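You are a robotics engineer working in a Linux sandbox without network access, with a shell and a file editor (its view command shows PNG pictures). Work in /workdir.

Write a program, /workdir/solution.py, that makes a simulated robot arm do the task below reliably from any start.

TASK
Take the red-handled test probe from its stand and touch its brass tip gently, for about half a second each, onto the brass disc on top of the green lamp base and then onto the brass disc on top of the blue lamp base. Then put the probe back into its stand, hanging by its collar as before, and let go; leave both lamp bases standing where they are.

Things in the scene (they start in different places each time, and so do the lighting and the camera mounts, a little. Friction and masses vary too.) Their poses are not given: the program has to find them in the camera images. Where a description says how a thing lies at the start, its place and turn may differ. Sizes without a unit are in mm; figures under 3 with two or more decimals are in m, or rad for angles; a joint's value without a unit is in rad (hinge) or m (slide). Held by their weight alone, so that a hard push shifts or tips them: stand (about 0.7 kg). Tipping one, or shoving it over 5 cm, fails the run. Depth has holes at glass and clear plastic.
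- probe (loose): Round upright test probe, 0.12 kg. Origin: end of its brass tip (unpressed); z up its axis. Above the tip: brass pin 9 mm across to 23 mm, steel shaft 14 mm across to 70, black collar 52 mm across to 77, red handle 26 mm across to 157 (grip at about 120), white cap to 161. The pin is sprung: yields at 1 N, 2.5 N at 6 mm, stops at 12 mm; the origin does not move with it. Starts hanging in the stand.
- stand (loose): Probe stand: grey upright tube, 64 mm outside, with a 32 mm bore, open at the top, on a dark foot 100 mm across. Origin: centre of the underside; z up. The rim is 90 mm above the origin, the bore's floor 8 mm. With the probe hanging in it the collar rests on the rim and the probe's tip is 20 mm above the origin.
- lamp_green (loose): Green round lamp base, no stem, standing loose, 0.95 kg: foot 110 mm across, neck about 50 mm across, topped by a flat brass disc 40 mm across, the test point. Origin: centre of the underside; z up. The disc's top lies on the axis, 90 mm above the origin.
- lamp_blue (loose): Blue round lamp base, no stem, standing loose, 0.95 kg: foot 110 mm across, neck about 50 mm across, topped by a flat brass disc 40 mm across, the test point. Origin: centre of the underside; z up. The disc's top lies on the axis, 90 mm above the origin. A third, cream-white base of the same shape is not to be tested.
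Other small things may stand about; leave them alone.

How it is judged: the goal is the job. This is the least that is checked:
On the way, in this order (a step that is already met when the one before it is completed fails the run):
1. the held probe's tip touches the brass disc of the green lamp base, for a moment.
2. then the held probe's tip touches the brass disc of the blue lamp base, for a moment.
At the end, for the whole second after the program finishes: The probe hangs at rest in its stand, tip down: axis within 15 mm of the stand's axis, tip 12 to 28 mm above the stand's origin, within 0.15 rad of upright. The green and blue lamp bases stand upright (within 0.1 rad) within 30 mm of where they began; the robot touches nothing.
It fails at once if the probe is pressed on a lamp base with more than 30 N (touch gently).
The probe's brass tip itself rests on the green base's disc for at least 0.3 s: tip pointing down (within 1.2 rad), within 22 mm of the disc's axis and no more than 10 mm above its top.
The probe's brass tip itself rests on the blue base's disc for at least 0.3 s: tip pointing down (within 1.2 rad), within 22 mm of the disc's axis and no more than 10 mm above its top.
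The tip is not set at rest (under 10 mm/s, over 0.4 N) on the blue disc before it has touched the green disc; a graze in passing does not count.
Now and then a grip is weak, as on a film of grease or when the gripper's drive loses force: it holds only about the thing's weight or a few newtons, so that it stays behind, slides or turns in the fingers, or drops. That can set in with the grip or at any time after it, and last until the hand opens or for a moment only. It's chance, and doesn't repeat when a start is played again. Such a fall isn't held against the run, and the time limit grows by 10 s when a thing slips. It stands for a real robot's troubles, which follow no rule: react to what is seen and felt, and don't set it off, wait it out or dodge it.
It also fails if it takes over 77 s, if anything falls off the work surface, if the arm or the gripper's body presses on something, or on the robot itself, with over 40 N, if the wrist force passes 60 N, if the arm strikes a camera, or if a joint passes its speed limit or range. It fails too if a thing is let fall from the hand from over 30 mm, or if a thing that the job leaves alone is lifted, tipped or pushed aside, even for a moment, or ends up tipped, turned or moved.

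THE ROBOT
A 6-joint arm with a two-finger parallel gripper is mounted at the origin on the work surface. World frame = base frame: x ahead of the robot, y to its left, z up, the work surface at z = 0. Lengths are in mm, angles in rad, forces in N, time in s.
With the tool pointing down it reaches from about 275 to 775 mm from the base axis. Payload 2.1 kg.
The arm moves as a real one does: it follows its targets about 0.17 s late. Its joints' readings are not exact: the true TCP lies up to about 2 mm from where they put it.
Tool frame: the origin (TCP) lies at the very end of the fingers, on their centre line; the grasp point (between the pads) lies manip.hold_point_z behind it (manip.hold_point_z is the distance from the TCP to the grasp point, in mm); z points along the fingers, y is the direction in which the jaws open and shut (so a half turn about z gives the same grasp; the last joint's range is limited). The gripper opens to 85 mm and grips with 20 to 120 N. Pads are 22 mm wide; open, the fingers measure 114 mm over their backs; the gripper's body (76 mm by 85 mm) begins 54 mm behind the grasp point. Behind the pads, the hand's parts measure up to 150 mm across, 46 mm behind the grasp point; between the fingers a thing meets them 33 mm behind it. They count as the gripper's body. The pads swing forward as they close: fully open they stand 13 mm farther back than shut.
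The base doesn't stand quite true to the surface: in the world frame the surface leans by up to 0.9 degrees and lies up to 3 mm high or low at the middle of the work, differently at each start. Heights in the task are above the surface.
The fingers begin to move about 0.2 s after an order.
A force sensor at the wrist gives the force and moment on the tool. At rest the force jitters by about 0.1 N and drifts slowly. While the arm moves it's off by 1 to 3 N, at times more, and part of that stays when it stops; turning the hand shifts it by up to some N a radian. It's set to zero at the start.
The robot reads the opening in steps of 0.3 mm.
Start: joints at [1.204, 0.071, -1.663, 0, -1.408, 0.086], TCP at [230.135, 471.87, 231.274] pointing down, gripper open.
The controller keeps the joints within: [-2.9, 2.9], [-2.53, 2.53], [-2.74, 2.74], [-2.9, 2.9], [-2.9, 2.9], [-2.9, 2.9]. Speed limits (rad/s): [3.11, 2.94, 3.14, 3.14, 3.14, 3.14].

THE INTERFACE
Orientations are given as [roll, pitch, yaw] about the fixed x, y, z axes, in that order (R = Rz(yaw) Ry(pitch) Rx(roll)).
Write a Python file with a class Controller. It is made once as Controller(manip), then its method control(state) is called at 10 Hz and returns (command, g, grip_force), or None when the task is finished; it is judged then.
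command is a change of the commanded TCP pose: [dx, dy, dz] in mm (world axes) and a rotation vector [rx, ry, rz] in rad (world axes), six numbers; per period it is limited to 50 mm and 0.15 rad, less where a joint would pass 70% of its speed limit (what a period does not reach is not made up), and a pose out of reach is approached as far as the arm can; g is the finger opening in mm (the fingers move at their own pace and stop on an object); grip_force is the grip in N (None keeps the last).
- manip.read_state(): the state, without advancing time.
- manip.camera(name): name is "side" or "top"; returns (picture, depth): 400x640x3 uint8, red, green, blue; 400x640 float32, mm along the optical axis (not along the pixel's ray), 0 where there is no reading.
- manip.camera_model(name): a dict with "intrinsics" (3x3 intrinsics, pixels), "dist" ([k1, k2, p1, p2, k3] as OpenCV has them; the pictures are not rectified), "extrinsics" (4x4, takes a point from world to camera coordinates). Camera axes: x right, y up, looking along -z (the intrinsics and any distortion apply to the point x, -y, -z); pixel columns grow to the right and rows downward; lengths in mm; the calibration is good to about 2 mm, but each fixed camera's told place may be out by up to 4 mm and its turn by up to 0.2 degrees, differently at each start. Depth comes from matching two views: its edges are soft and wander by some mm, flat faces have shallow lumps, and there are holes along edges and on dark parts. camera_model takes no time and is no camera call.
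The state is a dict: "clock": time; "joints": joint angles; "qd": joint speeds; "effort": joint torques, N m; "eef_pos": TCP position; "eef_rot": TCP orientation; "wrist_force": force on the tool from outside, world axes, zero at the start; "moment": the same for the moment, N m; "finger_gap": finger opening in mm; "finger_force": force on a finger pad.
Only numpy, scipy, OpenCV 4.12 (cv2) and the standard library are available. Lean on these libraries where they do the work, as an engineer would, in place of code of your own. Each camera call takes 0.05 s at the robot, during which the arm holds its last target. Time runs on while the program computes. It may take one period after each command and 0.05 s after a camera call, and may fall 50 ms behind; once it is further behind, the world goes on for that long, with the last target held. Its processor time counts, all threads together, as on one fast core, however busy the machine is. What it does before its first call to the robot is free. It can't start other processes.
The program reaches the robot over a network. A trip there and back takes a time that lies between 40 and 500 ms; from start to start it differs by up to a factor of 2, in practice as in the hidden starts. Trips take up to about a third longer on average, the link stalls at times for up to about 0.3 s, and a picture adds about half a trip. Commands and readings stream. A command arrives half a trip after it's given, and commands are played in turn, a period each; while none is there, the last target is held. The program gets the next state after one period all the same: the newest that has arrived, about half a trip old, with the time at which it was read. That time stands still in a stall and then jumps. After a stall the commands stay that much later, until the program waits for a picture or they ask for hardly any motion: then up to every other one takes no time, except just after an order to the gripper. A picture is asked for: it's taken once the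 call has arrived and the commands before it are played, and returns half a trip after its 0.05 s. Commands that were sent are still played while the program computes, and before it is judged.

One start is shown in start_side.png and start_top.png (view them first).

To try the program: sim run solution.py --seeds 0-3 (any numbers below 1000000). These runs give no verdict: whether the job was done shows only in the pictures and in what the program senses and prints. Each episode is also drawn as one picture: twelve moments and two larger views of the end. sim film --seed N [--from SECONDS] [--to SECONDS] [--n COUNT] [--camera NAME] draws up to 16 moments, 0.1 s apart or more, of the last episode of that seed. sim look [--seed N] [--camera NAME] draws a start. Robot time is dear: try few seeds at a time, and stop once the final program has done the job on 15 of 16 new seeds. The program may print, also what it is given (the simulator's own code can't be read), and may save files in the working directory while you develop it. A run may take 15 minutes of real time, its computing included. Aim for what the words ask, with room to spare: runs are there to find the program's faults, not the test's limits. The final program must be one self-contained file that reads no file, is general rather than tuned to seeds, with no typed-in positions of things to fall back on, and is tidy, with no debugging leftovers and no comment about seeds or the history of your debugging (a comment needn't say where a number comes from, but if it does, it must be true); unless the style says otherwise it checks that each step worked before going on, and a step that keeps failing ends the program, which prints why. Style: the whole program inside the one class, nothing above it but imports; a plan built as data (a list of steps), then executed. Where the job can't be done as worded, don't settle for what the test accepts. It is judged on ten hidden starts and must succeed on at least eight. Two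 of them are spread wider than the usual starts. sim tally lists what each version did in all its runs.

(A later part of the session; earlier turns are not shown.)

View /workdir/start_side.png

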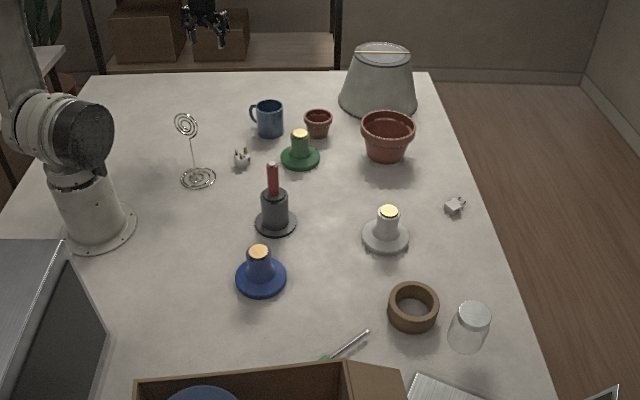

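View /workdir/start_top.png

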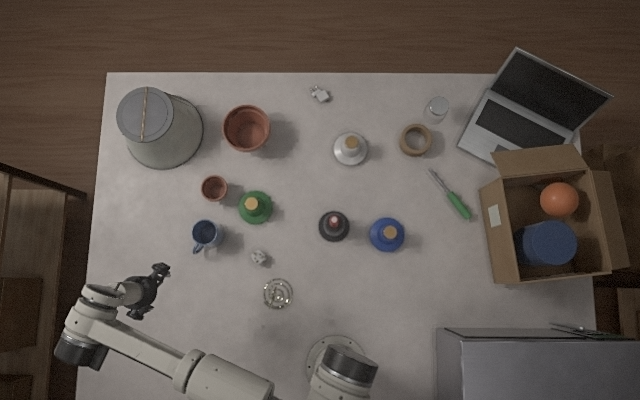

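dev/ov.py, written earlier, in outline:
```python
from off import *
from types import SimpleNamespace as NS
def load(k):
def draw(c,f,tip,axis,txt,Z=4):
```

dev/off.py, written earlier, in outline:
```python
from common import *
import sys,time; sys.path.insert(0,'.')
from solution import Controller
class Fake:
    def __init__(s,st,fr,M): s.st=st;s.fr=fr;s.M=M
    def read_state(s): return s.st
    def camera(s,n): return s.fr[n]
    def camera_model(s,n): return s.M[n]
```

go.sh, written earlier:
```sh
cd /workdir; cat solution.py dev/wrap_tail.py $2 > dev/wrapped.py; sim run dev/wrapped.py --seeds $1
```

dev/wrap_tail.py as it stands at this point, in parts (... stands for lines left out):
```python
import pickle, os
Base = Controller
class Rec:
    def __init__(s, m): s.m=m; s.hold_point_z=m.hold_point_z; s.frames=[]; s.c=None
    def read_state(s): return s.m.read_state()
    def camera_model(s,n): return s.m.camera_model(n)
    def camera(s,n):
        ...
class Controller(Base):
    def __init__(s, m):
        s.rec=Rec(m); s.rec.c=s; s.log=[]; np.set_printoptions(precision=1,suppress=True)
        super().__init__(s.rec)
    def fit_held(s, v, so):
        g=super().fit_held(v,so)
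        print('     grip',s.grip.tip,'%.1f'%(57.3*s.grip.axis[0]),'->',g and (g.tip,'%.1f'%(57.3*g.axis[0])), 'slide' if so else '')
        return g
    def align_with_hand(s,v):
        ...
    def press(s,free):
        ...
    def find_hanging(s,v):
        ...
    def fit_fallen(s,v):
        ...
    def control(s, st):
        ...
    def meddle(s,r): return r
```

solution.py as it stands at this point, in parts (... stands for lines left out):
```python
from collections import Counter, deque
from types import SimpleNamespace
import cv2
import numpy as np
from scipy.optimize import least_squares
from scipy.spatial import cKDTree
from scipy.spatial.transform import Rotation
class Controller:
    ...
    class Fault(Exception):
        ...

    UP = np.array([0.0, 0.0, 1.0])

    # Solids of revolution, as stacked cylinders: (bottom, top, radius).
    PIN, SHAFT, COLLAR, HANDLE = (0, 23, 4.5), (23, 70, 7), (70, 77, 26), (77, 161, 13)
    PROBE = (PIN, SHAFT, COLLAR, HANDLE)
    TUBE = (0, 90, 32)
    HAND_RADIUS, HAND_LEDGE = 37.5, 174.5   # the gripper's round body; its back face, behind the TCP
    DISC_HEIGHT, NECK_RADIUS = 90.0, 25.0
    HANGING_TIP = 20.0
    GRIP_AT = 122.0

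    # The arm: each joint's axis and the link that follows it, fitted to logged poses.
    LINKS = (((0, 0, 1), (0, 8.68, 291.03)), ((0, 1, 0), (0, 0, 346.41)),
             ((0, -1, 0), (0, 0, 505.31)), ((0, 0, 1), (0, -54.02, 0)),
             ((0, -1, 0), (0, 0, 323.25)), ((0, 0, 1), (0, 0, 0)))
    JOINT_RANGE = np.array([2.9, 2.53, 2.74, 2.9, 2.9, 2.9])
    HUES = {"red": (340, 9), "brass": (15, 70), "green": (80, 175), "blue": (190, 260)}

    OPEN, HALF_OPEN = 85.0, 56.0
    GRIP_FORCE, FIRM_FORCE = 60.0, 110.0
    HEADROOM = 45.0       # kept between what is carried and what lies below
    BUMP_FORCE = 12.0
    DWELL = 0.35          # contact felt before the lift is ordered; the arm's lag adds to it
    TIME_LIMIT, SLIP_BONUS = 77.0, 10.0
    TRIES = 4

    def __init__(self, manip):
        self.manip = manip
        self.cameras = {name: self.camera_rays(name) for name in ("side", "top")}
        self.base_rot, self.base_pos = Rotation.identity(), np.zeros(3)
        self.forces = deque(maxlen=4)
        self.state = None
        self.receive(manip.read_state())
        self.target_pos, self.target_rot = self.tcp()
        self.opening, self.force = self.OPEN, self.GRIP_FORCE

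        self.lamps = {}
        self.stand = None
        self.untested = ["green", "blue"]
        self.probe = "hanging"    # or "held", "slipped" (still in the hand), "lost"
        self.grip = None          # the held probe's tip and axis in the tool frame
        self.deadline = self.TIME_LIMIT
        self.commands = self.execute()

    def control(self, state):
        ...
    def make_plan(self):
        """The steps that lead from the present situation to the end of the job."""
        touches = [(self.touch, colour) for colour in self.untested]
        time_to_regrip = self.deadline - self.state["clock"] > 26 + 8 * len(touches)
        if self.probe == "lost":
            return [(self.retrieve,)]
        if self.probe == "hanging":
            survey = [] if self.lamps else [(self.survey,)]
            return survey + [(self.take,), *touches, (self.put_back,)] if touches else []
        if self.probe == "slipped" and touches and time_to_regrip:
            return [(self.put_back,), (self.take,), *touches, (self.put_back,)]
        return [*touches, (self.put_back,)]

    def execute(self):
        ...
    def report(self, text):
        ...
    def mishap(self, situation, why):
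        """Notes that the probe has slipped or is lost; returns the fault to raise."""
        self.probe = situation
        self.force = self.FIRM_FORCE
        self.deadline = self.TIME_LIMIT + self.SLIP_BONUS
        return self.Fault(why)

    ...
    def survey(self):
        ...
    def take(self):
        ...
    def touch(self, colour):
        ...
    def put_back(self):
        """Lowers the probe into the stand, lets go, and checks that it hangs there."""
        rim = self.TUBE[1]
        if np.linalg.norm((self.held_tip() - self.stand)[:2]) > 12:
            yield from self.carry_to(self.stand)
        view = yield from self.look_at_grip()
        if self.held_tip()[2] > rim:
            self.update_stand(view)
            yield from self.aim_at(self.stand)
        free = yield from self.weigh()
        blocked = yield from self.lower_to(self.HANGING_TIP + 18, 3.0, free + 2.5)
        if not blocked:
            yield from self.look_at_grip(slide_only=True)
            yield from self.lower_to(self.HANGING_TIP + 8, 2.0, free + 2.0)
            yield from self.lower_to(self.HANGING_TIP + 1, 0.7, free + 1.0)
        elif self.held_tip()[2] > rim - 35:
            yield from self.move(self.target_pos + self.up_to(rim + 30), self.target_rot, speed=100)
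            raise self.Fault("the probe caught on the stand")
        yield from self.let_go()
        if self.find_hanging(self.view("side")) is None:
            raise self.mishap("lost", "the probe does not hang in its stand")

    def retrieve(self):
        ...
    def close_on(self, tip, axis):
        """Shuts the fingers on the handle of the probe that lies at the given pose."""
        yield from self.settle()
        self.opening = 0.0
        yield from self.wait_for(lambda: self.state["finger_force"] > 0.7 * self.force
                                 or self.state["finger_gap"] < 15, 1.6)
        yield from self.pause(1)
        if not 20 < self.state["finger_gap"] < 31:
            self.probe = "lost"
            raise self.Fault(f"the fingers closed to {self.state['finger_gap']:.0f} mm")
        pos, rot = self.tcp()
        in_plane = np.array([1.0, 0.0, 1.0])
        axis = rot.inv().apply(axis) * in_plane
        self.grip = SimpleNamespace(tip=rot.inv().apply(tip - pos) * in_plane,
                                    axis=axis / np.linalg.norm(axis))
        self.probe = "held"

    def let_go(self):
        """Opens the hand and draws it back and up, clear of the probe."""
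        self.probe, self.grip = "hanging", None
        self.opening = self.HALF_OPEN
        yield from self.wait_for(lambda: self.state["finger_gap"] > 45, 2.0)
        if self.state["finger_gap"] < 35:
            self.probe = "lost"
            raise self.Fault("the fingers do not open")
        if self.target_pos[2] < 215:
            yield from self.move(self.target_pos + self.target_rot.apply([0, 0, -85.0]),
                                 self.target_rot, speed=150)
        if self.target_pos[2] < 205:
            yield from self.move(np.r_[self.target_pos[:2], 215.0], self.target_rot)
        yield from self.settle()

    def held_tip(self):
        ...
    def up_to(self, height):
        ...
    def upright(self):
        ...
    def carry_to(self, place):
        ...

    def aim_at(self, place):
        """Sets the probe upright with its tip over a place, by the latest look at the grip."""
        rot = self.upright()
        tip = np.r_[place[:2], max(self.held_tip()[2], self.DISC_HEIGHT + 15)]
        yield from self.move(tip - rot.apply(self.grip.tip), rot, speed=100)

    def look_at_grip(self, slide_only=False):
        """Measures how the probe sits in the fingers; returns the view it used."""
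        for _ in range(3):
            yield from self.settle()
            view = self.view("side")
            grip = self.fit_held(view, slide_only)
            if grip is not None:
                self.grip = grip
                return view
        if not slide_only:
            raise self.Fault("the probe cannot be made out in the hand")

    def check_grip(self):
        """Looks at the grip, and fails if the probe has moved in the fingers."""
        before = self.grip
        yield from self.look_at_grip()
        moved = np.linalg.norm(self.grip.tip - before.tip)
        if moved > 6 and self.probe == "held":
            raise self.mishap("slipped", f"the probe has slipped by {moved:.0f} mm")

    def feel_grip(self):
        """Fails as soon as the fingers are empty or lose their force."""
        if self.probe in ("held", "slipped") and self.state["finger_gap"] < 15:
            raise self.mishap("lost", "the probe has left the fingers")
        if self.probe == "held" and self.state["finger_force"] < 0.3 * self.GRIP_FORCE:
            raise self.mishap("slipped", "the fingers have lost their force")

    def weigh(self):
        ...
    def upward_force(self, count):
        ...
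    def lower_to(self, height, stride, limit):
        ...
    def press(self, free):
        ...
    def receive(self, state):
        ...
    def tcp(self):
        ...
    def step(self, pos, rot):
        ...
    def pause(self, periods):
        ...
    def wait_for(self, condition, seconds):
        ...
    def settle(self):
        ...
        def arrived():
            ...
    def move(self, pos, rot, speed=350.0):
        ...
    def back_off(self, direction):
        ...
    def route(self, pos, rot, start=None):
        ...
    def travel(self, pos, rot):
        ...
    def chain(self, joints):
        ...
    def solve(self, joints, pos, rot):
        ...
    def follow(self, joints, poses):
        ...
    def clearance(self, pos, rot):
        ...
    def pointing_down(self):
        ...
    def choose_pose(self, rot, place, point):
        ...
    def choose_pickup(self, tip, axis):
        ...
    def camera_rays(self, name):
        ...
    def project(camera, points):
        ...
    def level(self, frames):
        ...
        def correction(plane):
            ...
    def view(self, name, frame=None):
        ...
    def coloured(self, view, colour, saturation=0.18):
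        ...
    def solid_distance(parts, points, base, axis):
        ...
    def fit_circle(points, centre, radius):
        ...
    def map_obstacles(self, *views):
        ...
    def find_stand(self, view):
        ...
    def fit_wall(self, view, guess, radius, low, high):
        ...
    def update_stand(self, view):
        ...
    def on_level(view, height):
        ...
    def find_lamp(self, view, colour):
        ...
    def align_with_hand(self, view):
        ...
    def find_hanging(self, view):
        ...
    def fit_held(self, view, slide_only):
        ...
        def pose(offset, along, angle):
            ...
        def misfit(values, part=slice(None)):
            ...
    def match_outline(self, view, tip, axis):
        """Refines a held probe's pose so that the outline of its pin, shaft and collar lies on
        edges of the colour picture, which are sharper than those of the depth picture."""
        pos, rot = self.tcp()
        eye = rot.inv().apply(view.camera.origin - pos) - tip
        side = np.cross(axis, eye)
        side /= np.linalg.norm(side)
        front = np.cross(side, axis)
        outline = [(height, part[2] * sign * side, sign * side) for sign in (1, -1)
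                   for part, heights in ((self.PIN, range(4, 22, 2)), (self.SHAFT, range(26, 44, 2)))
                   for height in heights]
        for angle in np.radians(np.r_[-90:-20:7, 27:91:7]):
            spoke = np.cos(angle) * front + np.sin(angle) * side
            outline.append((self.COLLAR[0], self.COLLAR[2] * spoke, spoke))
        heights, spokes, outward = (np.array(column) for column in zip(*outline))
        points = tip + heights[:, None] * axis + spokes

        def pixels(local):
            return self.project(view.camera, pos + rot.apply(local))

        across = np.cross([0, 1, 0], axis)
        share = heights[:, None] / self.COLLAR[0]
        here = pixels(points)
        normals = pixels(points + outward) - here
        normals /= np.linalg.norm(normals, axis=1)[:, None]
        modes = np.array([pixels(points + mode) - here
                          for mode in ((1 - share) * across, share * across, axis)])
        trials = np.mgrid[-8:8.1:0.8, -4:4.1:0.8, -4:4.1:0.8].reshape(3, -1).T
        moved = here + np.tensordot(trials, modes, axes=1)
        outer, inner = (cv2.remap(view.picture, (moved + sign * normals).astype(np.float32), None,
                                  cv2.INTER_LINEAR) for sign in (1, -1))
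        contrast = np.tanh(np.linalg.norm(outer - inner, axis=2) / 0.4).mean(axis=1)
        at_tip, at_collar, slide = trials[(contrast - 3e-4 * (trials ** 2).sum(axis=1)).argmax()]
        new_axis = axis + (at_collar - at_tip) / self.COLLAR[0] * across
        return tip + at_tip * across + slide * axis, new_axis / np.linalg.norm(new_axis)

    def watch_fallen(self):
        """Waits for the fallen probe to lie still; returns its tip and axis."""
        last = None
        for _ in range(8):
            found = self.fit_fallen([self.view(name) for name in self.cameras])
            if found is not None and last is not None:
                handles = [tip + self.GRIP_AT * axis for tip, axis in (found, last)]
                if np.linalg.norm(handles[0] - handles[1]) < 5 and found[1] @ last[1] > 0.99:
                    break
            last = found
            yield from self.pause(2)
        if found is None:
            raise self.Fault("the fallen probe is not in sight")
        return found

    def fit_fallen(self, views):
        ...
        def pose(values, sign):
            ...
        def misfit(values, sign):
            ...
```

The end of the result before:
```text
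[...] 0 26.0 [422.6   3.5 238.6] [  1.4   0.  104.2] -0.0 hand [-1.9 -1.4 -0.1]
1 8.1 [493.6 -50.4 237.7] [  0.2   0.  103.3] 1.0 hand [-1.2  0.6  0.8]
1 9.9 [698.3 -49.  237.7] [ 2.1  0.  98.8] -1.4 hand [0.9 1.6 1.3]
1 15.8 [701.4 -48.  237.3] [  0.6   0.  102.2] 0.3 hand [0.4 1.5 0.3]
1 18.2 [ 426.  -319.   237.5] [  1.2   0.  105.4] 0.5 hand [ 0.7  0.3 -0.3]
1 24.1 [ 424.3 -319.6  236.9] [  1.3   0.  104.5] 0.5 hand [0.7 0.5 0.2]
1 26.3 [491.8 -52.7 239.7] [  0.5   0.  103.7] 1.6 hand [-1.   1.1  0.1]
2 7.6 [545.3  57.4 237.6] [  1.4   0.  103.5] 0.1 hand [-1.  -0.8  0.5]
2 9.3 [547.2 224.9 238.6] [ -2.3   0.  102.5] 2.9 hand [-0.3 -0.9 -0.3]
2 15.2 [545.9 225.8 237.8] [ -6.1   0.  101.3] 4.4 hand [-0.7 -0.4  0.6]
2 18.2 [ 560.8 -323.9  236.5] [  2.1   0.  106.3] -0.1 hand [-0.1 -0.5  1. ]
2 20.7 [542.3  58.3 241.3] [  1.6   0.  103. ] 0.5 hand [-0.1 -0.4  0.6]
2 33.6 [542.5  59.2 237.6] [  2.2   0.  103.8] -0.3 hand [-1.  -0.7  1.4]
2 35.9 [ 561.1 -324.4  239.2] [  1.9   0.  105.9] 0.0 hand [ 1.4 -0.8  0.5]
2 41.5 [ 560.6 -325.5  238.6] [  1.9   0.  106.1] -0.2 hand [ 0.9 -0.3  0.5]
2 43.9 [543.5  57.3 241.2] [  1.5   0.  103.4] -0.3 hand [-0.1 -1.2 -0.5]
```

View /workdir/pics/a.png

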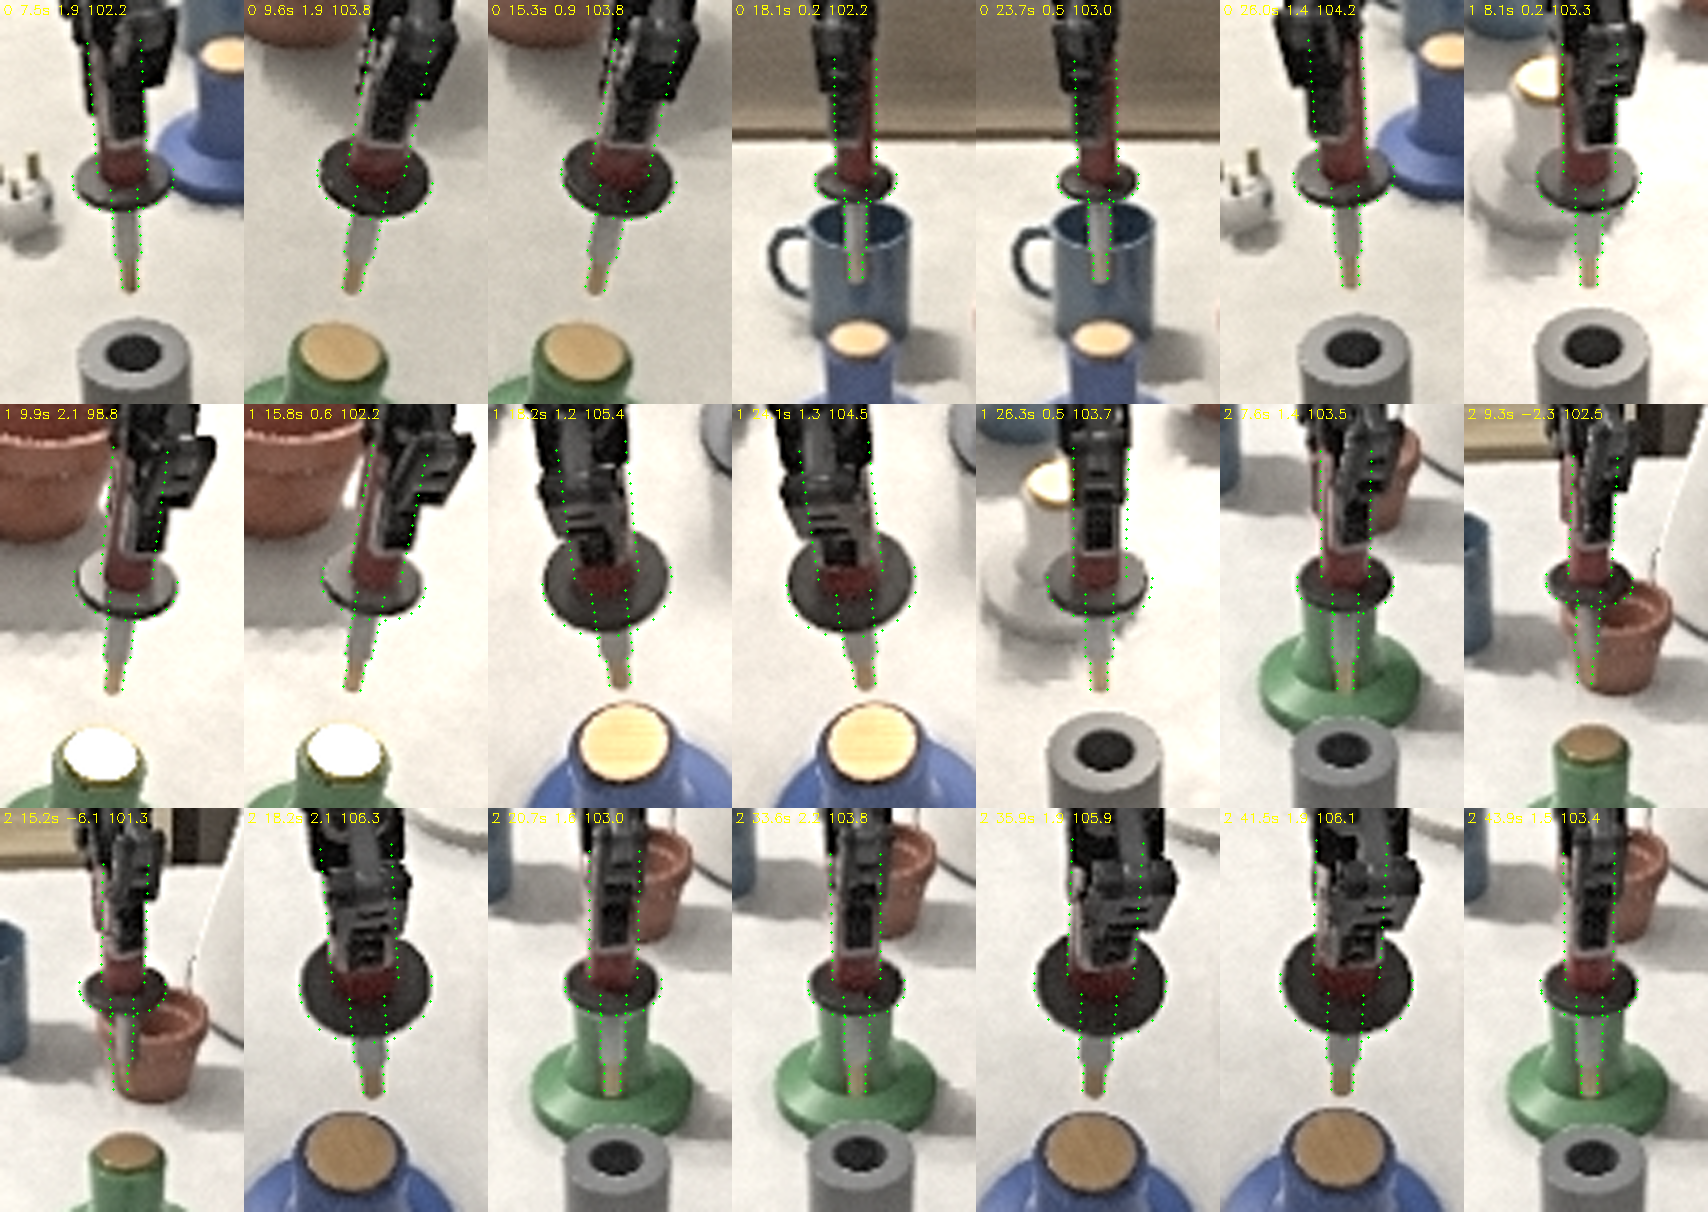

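```bash
cd /workdir; cat > dev/edlib.py <<'E'
class Ed:
    def __init__(e): e.s=open('/workdir/solution.py').read()
    def rep(e,a,b):
        assert e.s.count(a)==1,(e.s.count(a),a); e.s=e.s.replace(a,b)
    def between(e,a,b,new):
        i=e.s.index(a);j=e.s.index(b,i);e.s=e.s[:i]+new+e.s[j:]
    def save(e): open('/workdir/solution.py','w').write(e.s)
E
cat > dev/ed2.py <<'E'
from edlib import Ed
e=Ed()
e.between("        outline = [(height, part[2]","        heights, spokes",'''        outline = []
        for flank in (side, -side):
            outline += [(height, self.PIN[2] * flank, flank) for height in range(4, 22, 2)]
            outline += [(height, self.SHAFT[2] * flank, flank) for height in range(26, 44, 2)]
            for angle in np.radians(range(40, 101, 6)):
                spoke = np.cos(angle) * front + np.sin(angle) * flank
                outline.append((self.COLLAR[0], self.COLLAR[2] * spoke, spoke))
''')
e.between("        trials = np.mgrid","    def watch_fallen",'''        trials = np.mgrid[-8:8.1:0.5, -4:4.1:0.5, -2:2.1:1].reshape(3, -1).T
        moved = here + np.tensordot(trials, modes, axes=1)
        outer, inner = (cv2.remap(view.picture, (moved + sign * normals).astype(np.float32), None,
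                                  cv2.INTER_LINEAR) for sign in (1, -1))
        left, right = np.hsplit(np.tanh(np.linalg.norm(outer - inner, axis=2) / 0.3), 2)
        score = np.sqrt(left * right).mean(axis=1) - 8e-4 * (trials ** 2).sum(axis=1)
        at_tip, at_collar, _ = trials[score.argmax()]
        new_axis = axis + (at_collar - at_tip) / self.COLLAR[0] * across
        return tip + at_tip * across, new_axis / np.linalg.norm(new_axis)

''')
e.between("    def look_at_grip(","    def feel_grip",'''    def look_at_grip(self):
        """Measures how the probe sits in the fingers; returns how far its tip has slipped.

        A small change counts as noise and is averaged in; a large one must be seen twice.
        """
        suspect = None
        for _ in range(4):
            yield from self.settle()
            self.last_view = self.view("side")
            seen = self.fit_held(self.last_view, slide_only=False)
            if seen is None:
                continue
            change = seen.tip - self.grip.tip
            if abs(change @ self.grip.axis) < 4.5 and np.linalg.norm(change) < 6:
                self.grip = self.blend(self.grip, seen, 0.4)
                return 0.0
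            if suspect is not None:
                self.grip = self.blend(suspect, seen, 0.7)
                return np.linalg.norm(change)
            suspect = seen
        raise self.Fault("the probe cannot be made out in the hand")

    @staticmethod
    def blend(old, new, share):
        axis = old.axis + share * (new.axis - old.axis)
        return SimpleNamespace(tip=old.tip + share * (new.tip - old.tip),
                               axis=axis / np.linalg.norm(axis))

    def check_grip(self):
        """Looks at the grip, and fails if a sound one has slipped."""
        slip = yield from self.look_at_grip()
        if slip and self.probe == "held":
            raise self.mishap("slipped", f"the probe has slipped by {slip:.0f} mm")

''')
e.rep('''        view = yield from self.look_at_grip()
        if self.held_tip()[2] > rim:
            self.update_stand(view)
''','''        yield from self.look_at_grip()
        if self.held_tip()[2] > rim:
            self.update_stand(self.last_view)
''')
e.rep('''            yield from self.look_at_grip(slide_only=True)
''','''            yield from self.settle()
            self.grip = self.fit_held(self.view("side"), slide_only=True) or self.grip
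''')
e.rep('''        self.deadline = self.TIME_LIMIT
''','''        self.last_view = None
''')
e.rep('''        self.deadline = self.TIME_LIMIT + self.SLIP_BONUS
''','')
e.rep("TIME_LIMIT, SLIP_BONUS = 77.0, 10.0","TIME_LIMIT = 77.0")
e.rep('self.deadline - self.state["clock"] > 26 + 8 * len(touches)','self.TIME_LIMIT - self.state["clock"] > 29 + 8 * len(touches)')
e.save()
E
python3 dev/ed2.py; python3 dev/ov.py 0 1 2
```

```text
0 7.5 [423.    1.5 238.3] [  1.6   0.  104.6] 0.1 hand [-1.4 -0.7  1.2]
0 9.6 [ 693.7 -161.7  236.6] [  1.3   0.  106.2] 0.0 hand [-1.2  0.5  1. ]
0 15.3 [ 693.7 -161.   236.5] [  0.7   0.  106.2] 0.3 hand [-2.3  0.4 -0.6]
0 18.1 [466.2 314.  239.1] [ -0.3   0.  102.9] 1.2 hand [-0.6  0.8 -0. ]
0 23.7 [465.5 315.5 238.5] [  0.9   0.  104.6] -0.4 hand [-0.8  0.7 -0. ]
0 26.0 [422.6   3.5 238.6] [  0.9   0.  105. ] 0.5 hand [-1.9 -1.4 -0.1]
1 8.1 [493.6 -50.4 237.7] [  0.7   0.  104.1] 0.6 hand [-1.2  0.6  0.8]
1 9.9 [698.3 -49.  237.7] [  1.4   0.  102.8] 0.8 hand [0.9 1.6 1.3]
1 15.8 [701.4 -48.  237.3] [  0.7   0.  103. ] 0.3 hand [0.4 1.5 0.3]
1 18.2 [ 426.  -319.   237.5] [  1.3   0.  104.6] 0.3 hand [ 0.7  0.3 -0.3]
1 24.1 [ 424.3 -319.6  236.9] [  1.7   0.  104.5] 0.1 hand [0.7 0.5 0.2]
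1 26.3 [491.8 -52.7 239.7] [  0.8   0.  103.7] 0.8 hand [-1.   1.1  0.1]
2 7.6 [545.3  57.4 237.6] [  1.3   0.  103.5] -0.4 hand [-1.  -0.8  0.5]
2 9.3 [547.2 224.9 238.6] [  0.4   0.  103.1] 0.7 hand [-0.3 -0.9 -0.3]
2 15.2 [545.9 225.8 237.8] [ -5.9   0.  102.9] 4.2 hand [-0.7 -0.4  0.6]
2 18.2 [ 560.8 -323.9  236.5] [  1.8   0.  104.7] -0.4 hand [-0.1 -0.5  1. ]
2 20.7 [542.3  58.3 241.3] [  2.2   0.  103.8] -0.1 hand [-0.1 -0.4  0.6]
2 33.6 [542.5  59.2 237.6] [  2.    0.  103.8] -0.3 hand [-1.  -0.7  1.4]
2 35.9 [ 561.1 -324.4  239.2] [  1.9   0.  104.3] 0.0 hand [ 1.4 -0.8  0.5]
2 41.5 [ 560.6 -325.5  238.6] [  1.9   0.  104.5] -0.2 hand [ 0.9 -0.3  0.5]
2 43.9 [543.5  57.3 241.2] [  1.6   0.  104.2] -0.2 hand [-0.1 -1.2 -0.5]
```

```bash
cd /workdir; cat > dev/t1.py <<'E'
from ov import *
c,log,fr=load(2)
n,f,st,b,g=[x for x in fr if abs(x[2]['clock']-15.2)<.1][0]
c.state=st;c.base_pos=b;c.grip=g;pos,rot=c.tcp();v=c.view('side',f)
r=c.fit_held(v,False);T=[draw(c,f,pos+rot.apply(r.tip),rot.apply(r.axis),'col',8)]
c.match_outline=lambda v,t,a:(t,a)
r=c.fit_held(v,False);print(r);T.append(draw(c,f,pos+rot.apply(r.tip),rot.apply(r.axis),'dep',8))
h=cv2.applyColorMap(np.clip((v.points[...,1]-pos[1]+60)/240*255,0,255).astype(np.uint8),cv2.COLORMAP_TURBO);h[~v.valid]=0
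T.append(draw(c,(h[:,:,::-1].copy(),0),pos+rot.apply(r.tip),rot.apply(r.axis),'dep',8))
grid(T,3)
E
python3 dev/t1.py
```

View /workdir/pics/a.png

```text
namespace(tip=array([  1.1,   0. , 103. ]), axis=array([ 0.,  0., -1.]))
```

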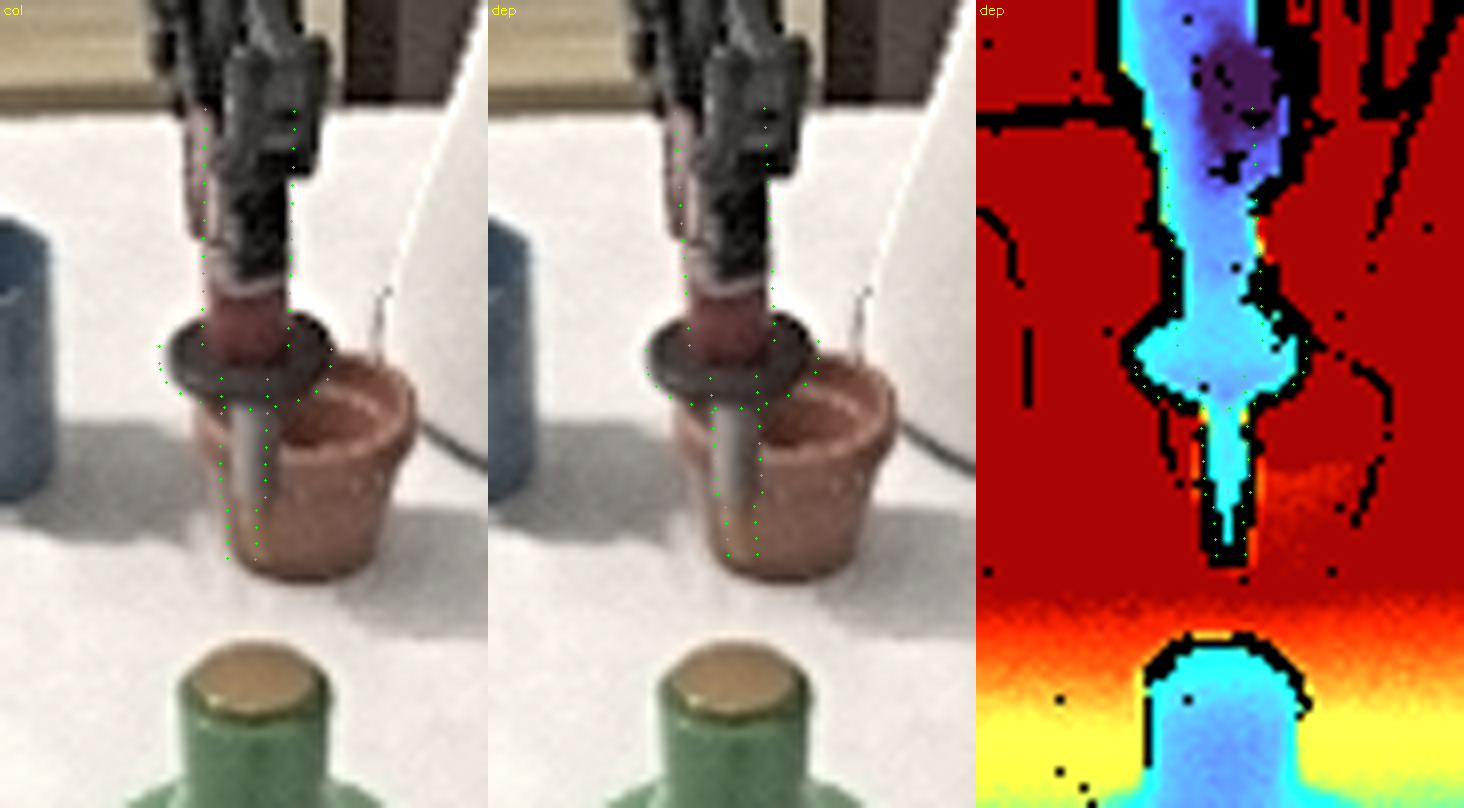

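```bash
cd /workdir; sed -i 's/np.mgrid\[-8:8.1:0.5, -4:4.1:0.5, -2:2.1:1\]/np.mgrid[-4:4.1:0.5, -3:3.1:0.5, -2:2.1:1]/; s/- 8e-4 \* (trials/- 3e-3 * (trials/' solution.py
cat > dev/t2.py <<'E'
from ov import *
for k in map(int,sys.argv[1:]):
    c,log,fr=load(k);out=[];mo=c.match_outline
    for n,f,st,b,g in fr[2:]:
        if g is None or n!='side':continue
        c.state=st;c.base_pos=b;c.grip=g;pos,rot=c.tcp()
        if (pos+rot.apply(g.tip))[2]<60:continue
        v=c.view('side',f);c.match_outline=mo;r=c.fit_held(v,False);c.match_outline=lambda v,t,a:(t,a);d=c.fit_held(v,False)
        out.append([r.tip[0],d.tip[0],r.axis[0]*57.3,d.axis[0]*57.3,r.tip[2]])
    print(np.array(out).T)
E
python3 dev/t2.py 0 1 2; sh dev/go.sh 3-8
```

```text
[[  1.1   1.3   0.2  -0.8   0.4  -0.1]
 [  1.1   0.3  -0.8  -2.2  -1.1  -1.1]
 [  0.5   0.    0.7   2.4   0.    1.3]
 [  0.1   0.4   1.1   4.9   0.4   1.3]
 [104.6 106.2 106.1 102.9 104.6 104.9]]
[[  0.7   1.9   1.2   1.8   2.2   0.8]
 [  0.2   2.9   2.2   2.8   3.7   1.3]
 [  0.6   0.4  -0.1  -0.1  -0.3   0.8]
 [ -0.3  -0.1   0.3  -0.1  -1.5  -0.4]
 [104.1 102.8 103.  104.6 104.5 103.7]]
[[  0.8   0.9   2.1   0.8   0.7   0.5   1.9   1.9   1.6]
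 [ -0.2   4.9   1.1  -0.2  -0.8  -1.    1.9   1.9  -0.9]
 [ -0.   -0.1  -1.1   0.8   1.1   1.    0.   -0.2  -0.6]
 [  0.8  -3.    0.5   1.3   1.1   1.    0.   -0.2   1. ]
 [103.5 103.1 103.  104.6 103.8 103.7 104.3 104.5 104.2]]
seed 3: stopped at 8.78 s: the program stopped with an error, or used up its computing time (8.78 s, 0.17 s of it while the program computed)
  peaks (forces smoothed over 0.04 s; joint_speed as a share of its limit): {'wrist_N': 10.98, 'joint_speed': 0.26}
  printed:
    Traceback (most recent call last):
      File "/workdir/dev/wrapped.py", line 944, in control
        r=super().control(st)
      File "/workdir/dev/wrapped.py", line 70, in control
        command = next(self.commands, None)
      File "/workdir/dev/wrapped.py", line 94, in execute
        yield from action(*arguments)
      File "/workdir/dev/wrapped.py", line 152, in take
        yield from self.check_grip()
      File "/workdir/dev/wrapped.py", line 312, in check_grip
        slip = yield from self.look_at_grip()
               ^^^^^^^^^^^^^^^^^^^^^^^^^^^^^^
      File "/workdir/dev/wrapped.py", line 291, in look_at_grip
        seen = self.fit_held(self.last_view, slide_only=False)
    TypeError: Controller.fit_held() got an unexpected keyword argument 'slide_only'
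      0.1 s  survey done
         hand [ 1.3  1.3 -3.5]
         hanging [ 527.9 -116.9   20. ] [ 526.3 -118.1    0. ]
seed 4: stopped at 8.58 s: the program stopped with an error, or used up its computing time (8.58 s, 0.15 s of it while the program computed)
  peaks (forces smoothed over 0.04 s; joint_speed as a share of its limit): {'wrist_N': 10.22, 'joint_speed': 0.25}
  printed:
    Traceback (most recent call last):
      File "/workdir/dev/wrapped.py", line 944, in control
        r=super().control(st)
      File "/workdir/dev/wrapped.py", line 70, in control
        command = next(self.commands, None)
      File "/workdir/dev/wrapped.py", line 94, in execute
        yield from action(*arguments)
      File "/workdir/dev/wrapped.py", line 152, in take
        yield from self.check_grip()
      File "/workdir/dev/wrapped.py", line 312, in check_grip
        slip = yield from self.look_at_grip()
               ^^^^^^^^^^^^^^^^^^^^^^^^^^^^^^
      File "/workdir/dev/wrapped.py", line 291, in look_at_grip
        seen = self.fit_held(self.last_view, slide_only=False)
    TypeError: Controller.fit_held() got an unexpected keyword argument 'slide_only'
      0.1 s  survey done
         hand [-0.2 -0.6 -3.6]
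         hanging [548.3 -75.7  20. ] [548.4 -75.3   0. ]
seed 5: stopped at 7.97 s: the program stopped with an error, or used up its computing time (7.97 s, 0.18 s of it while the program computed)
  peaks (forces smoothed over 0.04 s; joint_speed as a share of its limit): {'wrist_N': 10.76, 'joint_speed': 0.24}
  printed:
    Traceback (most recent call last):
      File "/workdir/dev/wrapped.py", line 944, in control
        r=super().control(st)
      File "/workdir/dev/wrapped.py", line 70, in control
        command = next(self.commands, None)
      File "/workdir/dev/wrapped.py", line 94, in execute
        yield from action(*arguments)
      File "/workdir/dev/wrapped.py", line 152, in take
        yield from self.check_grip()
      File "/workdir/dev/wrapped.py", line 312, in check_grip
        slip = yield from self.look_at_grip()
               ^^^^^^^^^^^^^^^^^^^^^^^^^^^^^^
      File "/workdir/dev/wrapped.py", line 291, in look_at_grip
        seen = self.fit_held(self.last_view, slide_only=False)
    TypeError: Controller.fit_held() got an unexpected keyword argument 'slide_only'
      0.1 s  survey done
         hand [ 0.2 -1.3 -0.4]
         hanging [548.1 -41.2  20. ] [547.6 -39.8   0. ]
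seed 6: stopped at 8.05 s: the program stopped with an error, or used up its computing time (8.05 s, 0.16 s of it while the program computed)
  peaks (forces smoothed over 0.04 s; joint_speed as a share of its limit): {'wrist_N': 10.09, 'joint_speed': 0.23}
  printed:
    Traceback (most recent call last):
      File "/workdir/dev/wrapped.py", line 944, in control
        r=super().control(st)
      File "/workdir/dev/wrapped.py", line 70, in control
        command = next(self.commands, None)
      File "/workdir/dev/wrapped.py", line 94, in execute
        yield from action(*arguments)
      File "/workdir/dev/wrapped.py", line 152, in take
        yield from self.check_grip()
      File "/workdir/dev/wrapped.py", line 312, in check_grip
        slip = yield from self.look_at_grip()
               ^^^^^^^^^^^^^^^^^^^^^^^^^^^^^^
      File "/workdir/dev/wrapped.py", line 291, in look_at_grip
        seen = self.fit_held(self.last_view, slide_only=False)
    TypeError: Controller.fit_held() got an unexpected keyword argument 'slide_only'
      0.1 s  survey done
         hand [ 3.4  5.5 -0.8]
         hanging [553.4  70.9  20. ] [550.5  71.2   0. ]
seed 7: stopped at 7.48 s: the program stopped with an error, or used up its computing time (7.48 s, 0.17 s of it while the program computed)
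  peaks (forces smoothed over 0.04 s; joint_speed as a share of its limit): {'wrist_N': 10.89, 'joint_speed': 0.23}
  printed:
    Traceback (most recent call last):
      File "/workdir/dev/wrapped.py", line 944, in control
        r=super().control(st)
      File "/workdir/dev/wrapped.py", line 70, in control
        command = next(self.commands, None)
      File "/workdir/dev/wrapped.py", line 94, in execute
        yield from action(*arguments)
      File "/workdir/dev/wrapped.py", line 152, in take
        yield from self.check_grip()
      File "/workdir/dev/wrapped.py", line 312, in check_grip
        slip = yield from self.look_at_grip()
               ^^^^^^^^^^^^^^^^^^^^^^^^^^^^^^
      File "/workdir/dev/wrapped.py", line 291, in look_at_grip
        seen = self.fit_held(self.last_view, slide_only=False)
    TypeError: Controller.fit_held() got an unexpected keyword argument 'slide_only'
      0.1 s  survey done
         hand [-3.4 -0.1 -0.9]
         hanging [498.4  88.4  20. ] [497.5  87.3   0. ]
seed 8: stopped at 7.59 s: the program stopped with an error, or used up its computing time (7.59 s, 0.07 s of it while the program computed)
  peaks (forces smoothed over 0.04 s; joint_speed as a share of its limit): {'wrist_N': 10.78, 'joint_speed': 0.22}
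  printed:
    Traceback (most recent call last):
      File "/workdir/dev/wrapped.py", line 944, in control
        r=super().control(st)
      File "/workdir/dev/wrapped.py", line 70, in control
        command = next(self.commands, None)
      File "/workdir/dev/wrapped.py", line 94, in execute
        yield from action(*arguments)
      File "/workdir/dev/wrapped.py", line 152, in take
        yield from self.check_grip()
      File "/workdir/dev/wrapped.py", line 312, in check_grip
        slip = yield from self.look_at_grip()
               ^^^^^^^^^^^^^^^^^^^^^^^^^^^^^^
      File "/workdir/dev/wrapped.py", line 291, in look_at_grip
        seen = self.fit_held(self.last_view, slide_only=False)
    TypeError: Controller.fit_held() got an unexpected keyword argument 'slide_only'
      0.1 s  survey done
         hand [-1.  -6.3 -1.4]
         hanging [500.8 151.4  20. ] [502.3 151.6   0. ]
seed 3 drawn, picture: /workdir/pics/film_18_3.png
seed 4 drawn, picture: /workdir/pics/film_18_4.png
seed 5 drawn, picture: /workdir/pics/film_18_5.png
seed 6 drawn, picture: /workdir/pics/film_18_6.png
seed 7 drawn, picture: /workdir/pics/film_18_7.png
seed 8 drawn, picture: /workdir/pics/film_18_8.png
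6 run
```

```bash
cd /workdir; sed -i 's/def fit_held(s, v, so):/def fit_held(s, v, slide_only):\n        so=slide_only/' dev/wrap_tail.py; sed -i 's/37.5, 174.5 /37.5, 173.0 /' solution.py; sh dev/go.sh 6-9
```

```text
seed 6: ran (34.08 s, 0.17 s of it while the program computed)
  peaks (forces smoothed over 0.04 s; joint_speed as a share of its limit): {'wrist_N': 10.19, 'joint_speed': 0.23}
  printed:
      0.1 s  survey done
         hand [3.3 5.6 0.2]
         hanging [553.4  71.1  20. ] [550.5  71.3   0. ]
         grip [ -0.3   0.  103.7] 0.0 -> (array([ -2.3,   0. , 103.1]), '0.2') 
      7.8 s  take done
         grip [ -1.1   0.  103.4] 0.1 -> (array([ -1. ,   0. , 102.1]), '0.4') 
         press True 1.7 N [600.  -72.4  86.7]
         grip [ -1.    0.  102.9] 0.2 -> (array([ -1.2,   0. , 102. ]), '0.0') 
     14.8 s  touch green done
         grip [ -1.1   0.  102.5] 0.1 -> (array([ -2.5,   0. , 103.7]), '0.2') 
         press True 1.9 N [ 414.8 -245.1   86.9]
         grip [ -1.7   0.  103. ] 0.2 -> (array([ -2.9,   0. , 103.2]), '0.6') 
     22.4 s  touch blue done
         grip [ -2.2   0.  103.1] 0.3 -> (array([ -1.4,   0. , 102.2]), '-0.1') 
         grip [ -1.9   0.  102.7] 0.2 -> (array([ -1.9,   0. , 103.4]), '0.2') slide
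         hanging [552.1  71.4  20. ] [552.1  71.    0. ]
     32.5 s  put_back done
     32.5 s  job done
    saved 4
seed 7: ran (33.84 s, 0.17 s of it while the program computed)
  peaks (forces smoothed over 0.04 s; joint_speed as a share of its limit): {'wrist_N': 10.36, 'joint_speed': 0.23}
  printed:
      0.1 s  survey done
         hand [-4.1 -1.   0.7]
         hanging [497.8  88.8  20. ] [497.4  88.9   0. ]
         grip [ -0.4   0.  103.8] 0.1 -> (array([  0.2,   0. , 104.7]), '-0.1') 
      7.2 s  take done
         grip [ -0.1   0.  104.2] 0.0 -> (array([  0.6,   0. , 105.1]), '0.1') 
         press True 1.7 N [ 477.7 -218.6   85.9]
         grip [  0.1   0.  104.6] 0.0 -> (array([  0.8,   0. , 104.8]), '0.1') 
     15.1 s  touch green done
         grip [  0.4   0.  104.7] 0.0 -> (array([ -1.7,   0. , 104.3]), '0.1') 
         press True 2.2 N [594.3  -3.4  86.7]
         grip [ -0.4   0.  104.5] 0.1 -> (array([ -1.9,   0. , 104.7]), '0.2') 
     22.5 s  touch blue done
         grip [ -1.    0.  104.6] 0.1 -> (array([  0.1,   0. , 104.5]), '-0.9') 
         grip [ -0.6   0.  104.5] -0.3 -> (array([ -0.6,   0. , 104.6]), '-0.3') slide
         hanging [497.3  88.2  20. ] [497.   87.1   0. ]
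     32.3 s  put_back done
     32.3 s  job done
    saved 3
seed 8: ran (34.89 s, 0.17 s of it while the program computed)
  peaks (forces smoothed over 0.04 s; joint_speed as a share of its limit): {'wrist_N': 10.6, 'joint_speed': 0.24}
  printed:
      0.1 s  survey done
         hand [-0.1 -5.8  0.3]
         hanging [501.1 151.5  20. ] [502.3 150.9   0. ]
         grip [ -0.4  -0.  103.7] 0.1 -> (array([  0.4,   0. , 104.4]), '-0.5') 
      7.4 s  take done
         grip [ -0.   0. 104.] -0.2 -> (array([  0.5,   0. , 105. ]), '-0.1') 
         press True 2.4 N [595.5 -36.4  85.7]
         grip [  0.2   0.  104.4] -0.2 -> (array([ -0.8,   0. , 104.5]), '0.7') 
     14.9 s  touch green done
         grip [ -0.2   0.  104.4] 0.2 -> (array([  0.2,   0. , 103.6]), '1.2') 
         press True 1.3 N [ 401.8 -204.2   85.8]
         grip [ -0.    0.  104.1] 0.6 -> (array([  0.6,   0. , 103. ]), '1.2') 
     22.8 s  touch blue done
         grip [  0.2   0.  103.7] 0.8 -> (array([  0.4,   0. , 104.6]), '-0.2') 
         grip [  0.3   0.  104.1] 0.4 -> (array([  0.3,   0. , 106.2]), '0.4') slide
         hanging [500.6 153.1  20. ] [503.2 151.2   0. ]
     33.3 s  put_back done
     33.3 s  job done
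    saved 5
seed 9: ran (34.33 s, 0.18 s of it while the program computed)
  peaks (forces smoothed over 0.04 s; joint_speed as a share of its limit): {'wrist_N': 9.95, 'joint_speed': 0.26}
  printed:
      0.1 s  survey done
         hand [-2.8  3.7 -0.9]
         hanging [ 548.  -115.6   20. ] [ 547.1 -114.8    0. ]
         grip [ -0.3  -0.  103.7] 0.0 -> (array([ -2.1,   0. , 104.5]), '0.5') 
      8.0 s  take done
         grip [ -1.   0. 104.] 0.2 -> (array([ -2.5,   0. , 106.4]), '-0.9') 
         press True 1.8 N [531.3 197.6  84.9]
         grip [ -1.6   0.  105. ] -0.2 -> (array([ -1.5,   0. , 105.5]), '-2.0') 
     15.5 s  touch green done
         grip [ -1.6   0.  105.2] -0.9 -> (array([ -1.2,   0. , 103.4]), '0.1') 
         press True 2.2 N [704.6 -92.4  85.8]
         grip [ -1.4   0.  104.4] -0.5 -> (array([ -1.7,   0. , 103.1]), '0.5') 
     23.4 s  touch blue done
         grip [ -1.5   0.  103.9] -0.1 -> (array([ -1.2,   0. , 105.2]), '0.0') 
         grip [ -1.4   0.  104.4] -0.1 -> (array([ -1.4,   0. , 105.9]), '-0.1') slide
         hanging [ 546.9 -114.3   20. ] [ 548.7 -115.2    0. ]
     32.8 s  put_back done
     32.8 s  job done
    saved 6
seed 6 drawn, picture: /workdir/pics/film_22_6.png
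seed 7 drawn, picture: /workdir/pics/film_22_7.png
seed 8 drawn, picture: /workdir/pics/film_22_8.png
seed 9 drawn, picture: /workdir/pics/film_22_9.png
4 run
```

```bash
cd /workdir; cat > dev/tr.py <<'E'
from off import *
for k in map(int,sys.argv[1:]):
    log,fr,M=pickle.load(open('data/r%03d.pkl'%k,'rb'))
    prev=False
    for st,tp,o,pr,p in log:
        low=pr!='hanging' and (190<p[2]<197 or 186<p[2]<191 and st['clock']<24 or p[2]<131) and st['clock']>9 or (pr=='hanging' and st['clock']>20 and p[2]<126)
        if low: print('%.2f z%.1f t%.1f f%.1f |'%(st['clock'],p[2],tp[2],st['wrist_force'][2]),end=' ')
        elif prev: print('\n')
        prev=low
E
python3 dev/tr.py 5
cat > dev/drop.py <<'E'

    def meddle(s,r):
        if not hasattr(s,'t0'):
            s.t0=None; s.rng=np.random.default_rng(int(s.cameras['side'].model['extrinsics'][0,3]**2)); s.n=int(s.rng.integers(0,2)); s.frac=s.rng.uniform(.25,.7)
        if s.t0 is None and s.probe=='held' and len(s.untested)==2-s.n:
            L=s.lamps[s.untested[0]]; A=s.stand if s.n==0 else s.lamps['green']
            if np.linalg.norm((s.tcp()[0]-L)[:2])<(1-s.frac)*np.linalg.norm(A-L): s.t0=s.state['clock']; print('   DROP',s.t0)
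        if s.t0 is not None and s.state['clock']<s.t0+.5: return r[0],40.,r[2]
        return r
E
sh dev/go.sh 10-12 dev/drop.py
```

```text
12.95 z196.4 t193.0 f-1.1 | 13.04 z195.7 t192.2 f-1.6 | 13.15 z194.8 t191.4 f-1.0 | 13.25 z194.0 t190.6 f-1.4 | 13.34 z193.3 t189.8 f-0.2 | 13.45 z192.6 t189.8 f0.4 | 13.55 z191.7 t189.8 f0.3 | 13.64 z191.0 t189.8 f1.0 | 13.75 z190.3 t189.8 f0.9 | 13.85 z190.2 t192.6 f1.1 | 13.95 z190.1 t199.6 f0.8 | 14.05 z190.1 t209.3 f0.9 | 14.13 z190.1 t219.9 f0.9 | 14.25 z192.8 t229.6 f-0.5 | 

20.81 z196.5 t192.7 f-1.1 | 20.92 z195.6 t191.9 f-0.8 | 21.02 z194.8 t191.1 f-0.7 | 21.11 z194.1 t190.3 f-0.9 | 21.22 z193.2 t189.5 f0.2 | 21.31 z192.6 t189.5 f0.7 | 21.42 z191.7 t189.5 f0.2 | 21.52 z190.9 t189.5 f0.6 | 21.62 z190.2 t189.5 f0.3 | 21.72 z189.9 t192.3 f0.8 | 21.81 z189.8 t199.4 f0.9 | 21.92 z189.8 t209.2 f0.9 | 22.02 z189.8 t219.8 f1.1 | 22.12 z190.9 t229.6 f-0.5 | 22.21 z196.0 t236.7 f-1.5 | 

27.62 z195.3 t182.2 f-0.9 | 27.73 z192.1 t179.2 f-1.4 | 

31.22 z130.7 t127.9 f-1.1 | 31.32 z130.0 t127.2 f-1.2 | 31.42 z129.3 t127.2 f-1.4 | 

seed 10: stopped at 77.00 s: out of time (77.0 s, 0.68 s of it while the program computed)
  peaks (forces smoothed over 0.04 s; joint_speed as a share of its limit): {'wrist_N': 11.73, 'joint_speed': 0.28}
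  printed:
      0.1 s  survey done
         hand [-0.9  5.4 -0.3]
         hanging None [503.7 -48.6   0. ]
      3.6 s  take failed: the probe is not in its stand
         hanging None [503.9 -48.9   0. ]
         fallen (array([496.7, -51.3,  25.3]), array([ 7.7,  3.2, 99.7]))
         fallen (array([504.1, -56.2,  25.7]), array([ 0.8,  6.7, 99.8]))
         hanging None [502.6 -48.7   0. ]
     15.8 s  retrieve done
         grip [  2.6  -0.  103.8] -1.2 -> (array([ 12.9,   0. , 107.5]), '-5.5') 
         grip [  2.6  -0.  103.8] -1.2 -> (array([ 12.6,   0. , 107.4]), '-5.6') 
         grip [ 12.7   0.  107.4] -5.6 -> (array([ 12.9,   0. , 109.8]), '-5.6') slide
         hanging None [503.2 -48.6   0. ]
     24.7 s  put_back failed: the probe does not hang in its stand
         hanging None [503.5 -48.    0. ]
         fallen (array([494.5, -54.6,  25.9]), array([ 9.2,  4.1, 99.5]))
         fallen (array([499.7, -51.4,  19.3]), array([ 3.5,  1. , 99.9]))
         fallen (array([498.1, -52.1,  26.4]), array([ 5.3,  2.6, 99.8]))
         fallen (array([499.5, -53.3,  20. ]), array([ 4.1,  3.4, 99.9]))
         fallen (array([498.1, -54.1,  25.3]), array([ 6.3,  3.6, 99.7]))
         fallen (array([496.8, -54. ,  25.6]), array([ 6.6,  4.2, 99.7]))
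         hanging None [502.9 -48.7   0. ]
     38.4 s  retrieve done
         grip [  0.9  -0.  103.8] -0.5 -> (array([  9.2,   0. , 108.8]), '-4.9') 
         grip [  0.9  -0.  103.8] -0.5 -> (array([  9.3,   0. , 108.9]), '-5.0') 
         press True 1.4 N [685.3 -23.9  87.3]
         grip [  9.2   0.  108.8] -5.0 -> (array([  8.8,   0. , 109.8]), '-5.2') 
     46.1 s  touch green done
         grip [  9.1   0.  109.2] -5.1 -> (array([  7.8,   0. , 109.3]), '-4.1') 
         press True 2.3 N [ 404.1 -246.1   86.5]
         grip [  8.6   0.  109.2] -4.7 -> (array([  8.4,   0. , 109.6]), '-4.9') 
     54.0 s  touch blue done
         grip [  8.5   0.  109.4] -4.8 -> (array([  8.4,   0. , 108. ]), '-4.5') 
         grip [  8.4   0.  108.8] -4.7 -> (array([  8.5,   0. , 109.6]), '-4.7') slide
         hanging None [503.5 -48.5   0. ]
     63.6 s  put_back failed: the probe does not hang in its stand
         hanging None [503.3 -49.    0. ]
         fallen (array([499.2, -50.6,  26. ]), array([ 5. ,  2.2, 99.8]))
         fallen (array([499.2, -51. ,  26.5]), array([ 5.4,  3.3, 99.8]))
         hanging None [504.2 -48.9   0. ]
     74.4 s  retrieve done
         grip [  2.7  -0.  103.9] -1.3 -> (array([  7.5,   0. , 109.4]), '-4.4') 
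         grip [  2.7  -0.  103.9] -1.3 -> (array([  8. ,   0. , 108.3]), '-4.7') 
seed 11: ran (70.0 s, 0.33 s of it while the program computed)
  peaks (forces smoothed over 0.04 s; joint_speed as a share of its limit): {'wrist_N': 13.05, 'joint_speed': 0.41}
  printed:
      0.1 s  survey done
         hand [ 1.  -3.   2.1]
         hanging [486.1 -41.3  20. ] [485.4 -41.3   0. ]
         grip [ -0.4   0.  103.7] 0.1 -> (array([ -1.4,   0. , 103.8]), '0.2') 
      7.9 s  take done
         grip [ -0.8   0.  103.7] 0.1 -> (array([ 0.7,  0. , 97.2]), '0.0') 
         grip [ -0.8   0.  103.7] 0.1 -> (array([ -1. ,   0. , 104.4]), '0.7') 
         press True 2.6 N [ 501.5 -365.6   86.7]
         grip [ -0.9   0.  104. ] 0.3 -> (array([ -1.1,   0. , 103.1]), '0.8') 
     15.9 s  touch green done
       DROP 18.2917
     18.7 s  touch blue failed: the fingers have lost their force
     19.4 s  put_back failed: the probe has left the fingers
         hanging None [486.  -42.4   0. ]
         fallen (array([471. , 165.1,  34. ]), array([  1.4, -99.2, -12.9]))
         fallen (array([469.5, 165.6,  33.1]), array([  3.1, -99.2, -12.5]))
     31.9 s  retrieve done
         grip [107.  -0.   3.] -56.8 -> (array([108.3,   0. ,  -0.6]), '-57.0') 
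         grip [107.5   0.    1.6] -56.9 -> (array([108.2,   0. ,   1.7]), '-56.9') slide
     42.2 s  put_back failed: the move is out of the arm's range
         hand [-1.6  0.8 -0.3]
         hanging [483.8 -42.8  20. ] [485.4 -42.    0. ]
         grip [ -0.4   0.  103.7] 0.1 -> (array([  2.6,   0. , 103.9]), '-0.6') 
     49.7 s  take done
         grip [  0.8   0.  103.8] -0.2 -> (array([  0.8,   0. , 102.8]), '0.2') 
         press True 1.8 N [523.6 282.6  86.6]
         grip [  0.8   0.  103.4] -0.0 -> (array([  0.7,   0. , 102.8]), '-0.3') 
     57.6 s  touch blue done
         grip [  0.7   0.  103.1] -0.1 -> (array([  2.3,   0. , 104.1]), '-0.2') 
         grip [  1.4   0.  103.5] -0.2 -> (array([  1.4,   0. , 105.7]), '-0.2') slide
         hanging [484.3 -43.4  20. ] [484.5 -43.    0. ]
     68.4 s  put_back done
     68.4 s  job done
    saved 8
seed 12: ran (40.57 s, 0.98 s of it while the program computed)
  peaks (forces smoothed over 0.04 s; joint_speed as a share of its limit): {'wrist_N': 13.46, 'joint_speed': 0.46}
  printed:
      0.1 s  survey done
         hand [-5.   2.8 -0.6]
         hanging [507.  137.3  20. ] [505.9 137.3   0. ]
         grip [ -0.3  -0.  103.7] 0.1 -> (array([ -1.2,   0. , 103.9]), '0.6') 
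      7.3 s  take done
         grip [ -0.7   0.  103.7] 0.3 -> (array([ -2.8,   0. , 106.4]), '0.6') 
         press True 2.2 N [446.9 358.9  84.1]
         grip [ -1.5   0.  104.8] 0.4 -> (array([ -2.7,   0. , 104.7]), '0.5') 
     15.1 s  touch green done
       DROP 16.75
     17.1 s  touch blue failed: the fingers have lost their force
     17.9 s  put_back failed: the probe has left the fingers
         hanging None [506.1 136.6   0. ]
         fallen (array([369.4,  20.9,  35. ]), array([-23.4, -96.1, -15. ]))
         fallen (array([369.6,  20.1,  36.7]), array([-23.3, -95.9, -16. ]))
     31.4 s  retrieve done
         grip [124.8  -0.   28.8] -55.1 -> None 
         grip [124.8  -0.   28.8] -55.1 -> None 
         grip [124.8  -0.   28.8] -55.1 -> None 
         grip [124.8  -0.   28.8] -55.1 -> None 
     35.5 s  put_back failed: the probe cannot be made out in the hand
         grip [124.8  -0.   28.8] -55.1 -> None 
         grip [124.8  -0.   28.8] -55.1 -> None 
         grip [124.8  -0.   28.8] -55.1 -> None 
         grip [124.8  -0.   28.8] -55.1 -> None 
     35.5 s  put_back failed: the probe cannot be made out in the hand
         grip [124.8  -0.   28.8] -55.1 -> None 
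         grip [124.8  -0.   28.8] -55.1 -> None 
         grip [124.8  -0.   28.8] -55.1 -> None 
         grip [124.8  -0.   28.8] -55.1 -> None 
     35.5 s  put_back failed: the probe cannot be made out in the hand
     35.5 s  giving up: put_back failed 4 times
    saved 7
seed 10 drawn, picture: /workdir/pics/film_25_10.png
seed 11 drawn, picture: /workdir/pics/film_25_11.png
seed 12 drawn, picture: /workdir/pics/film_25_12.png
3 run
```

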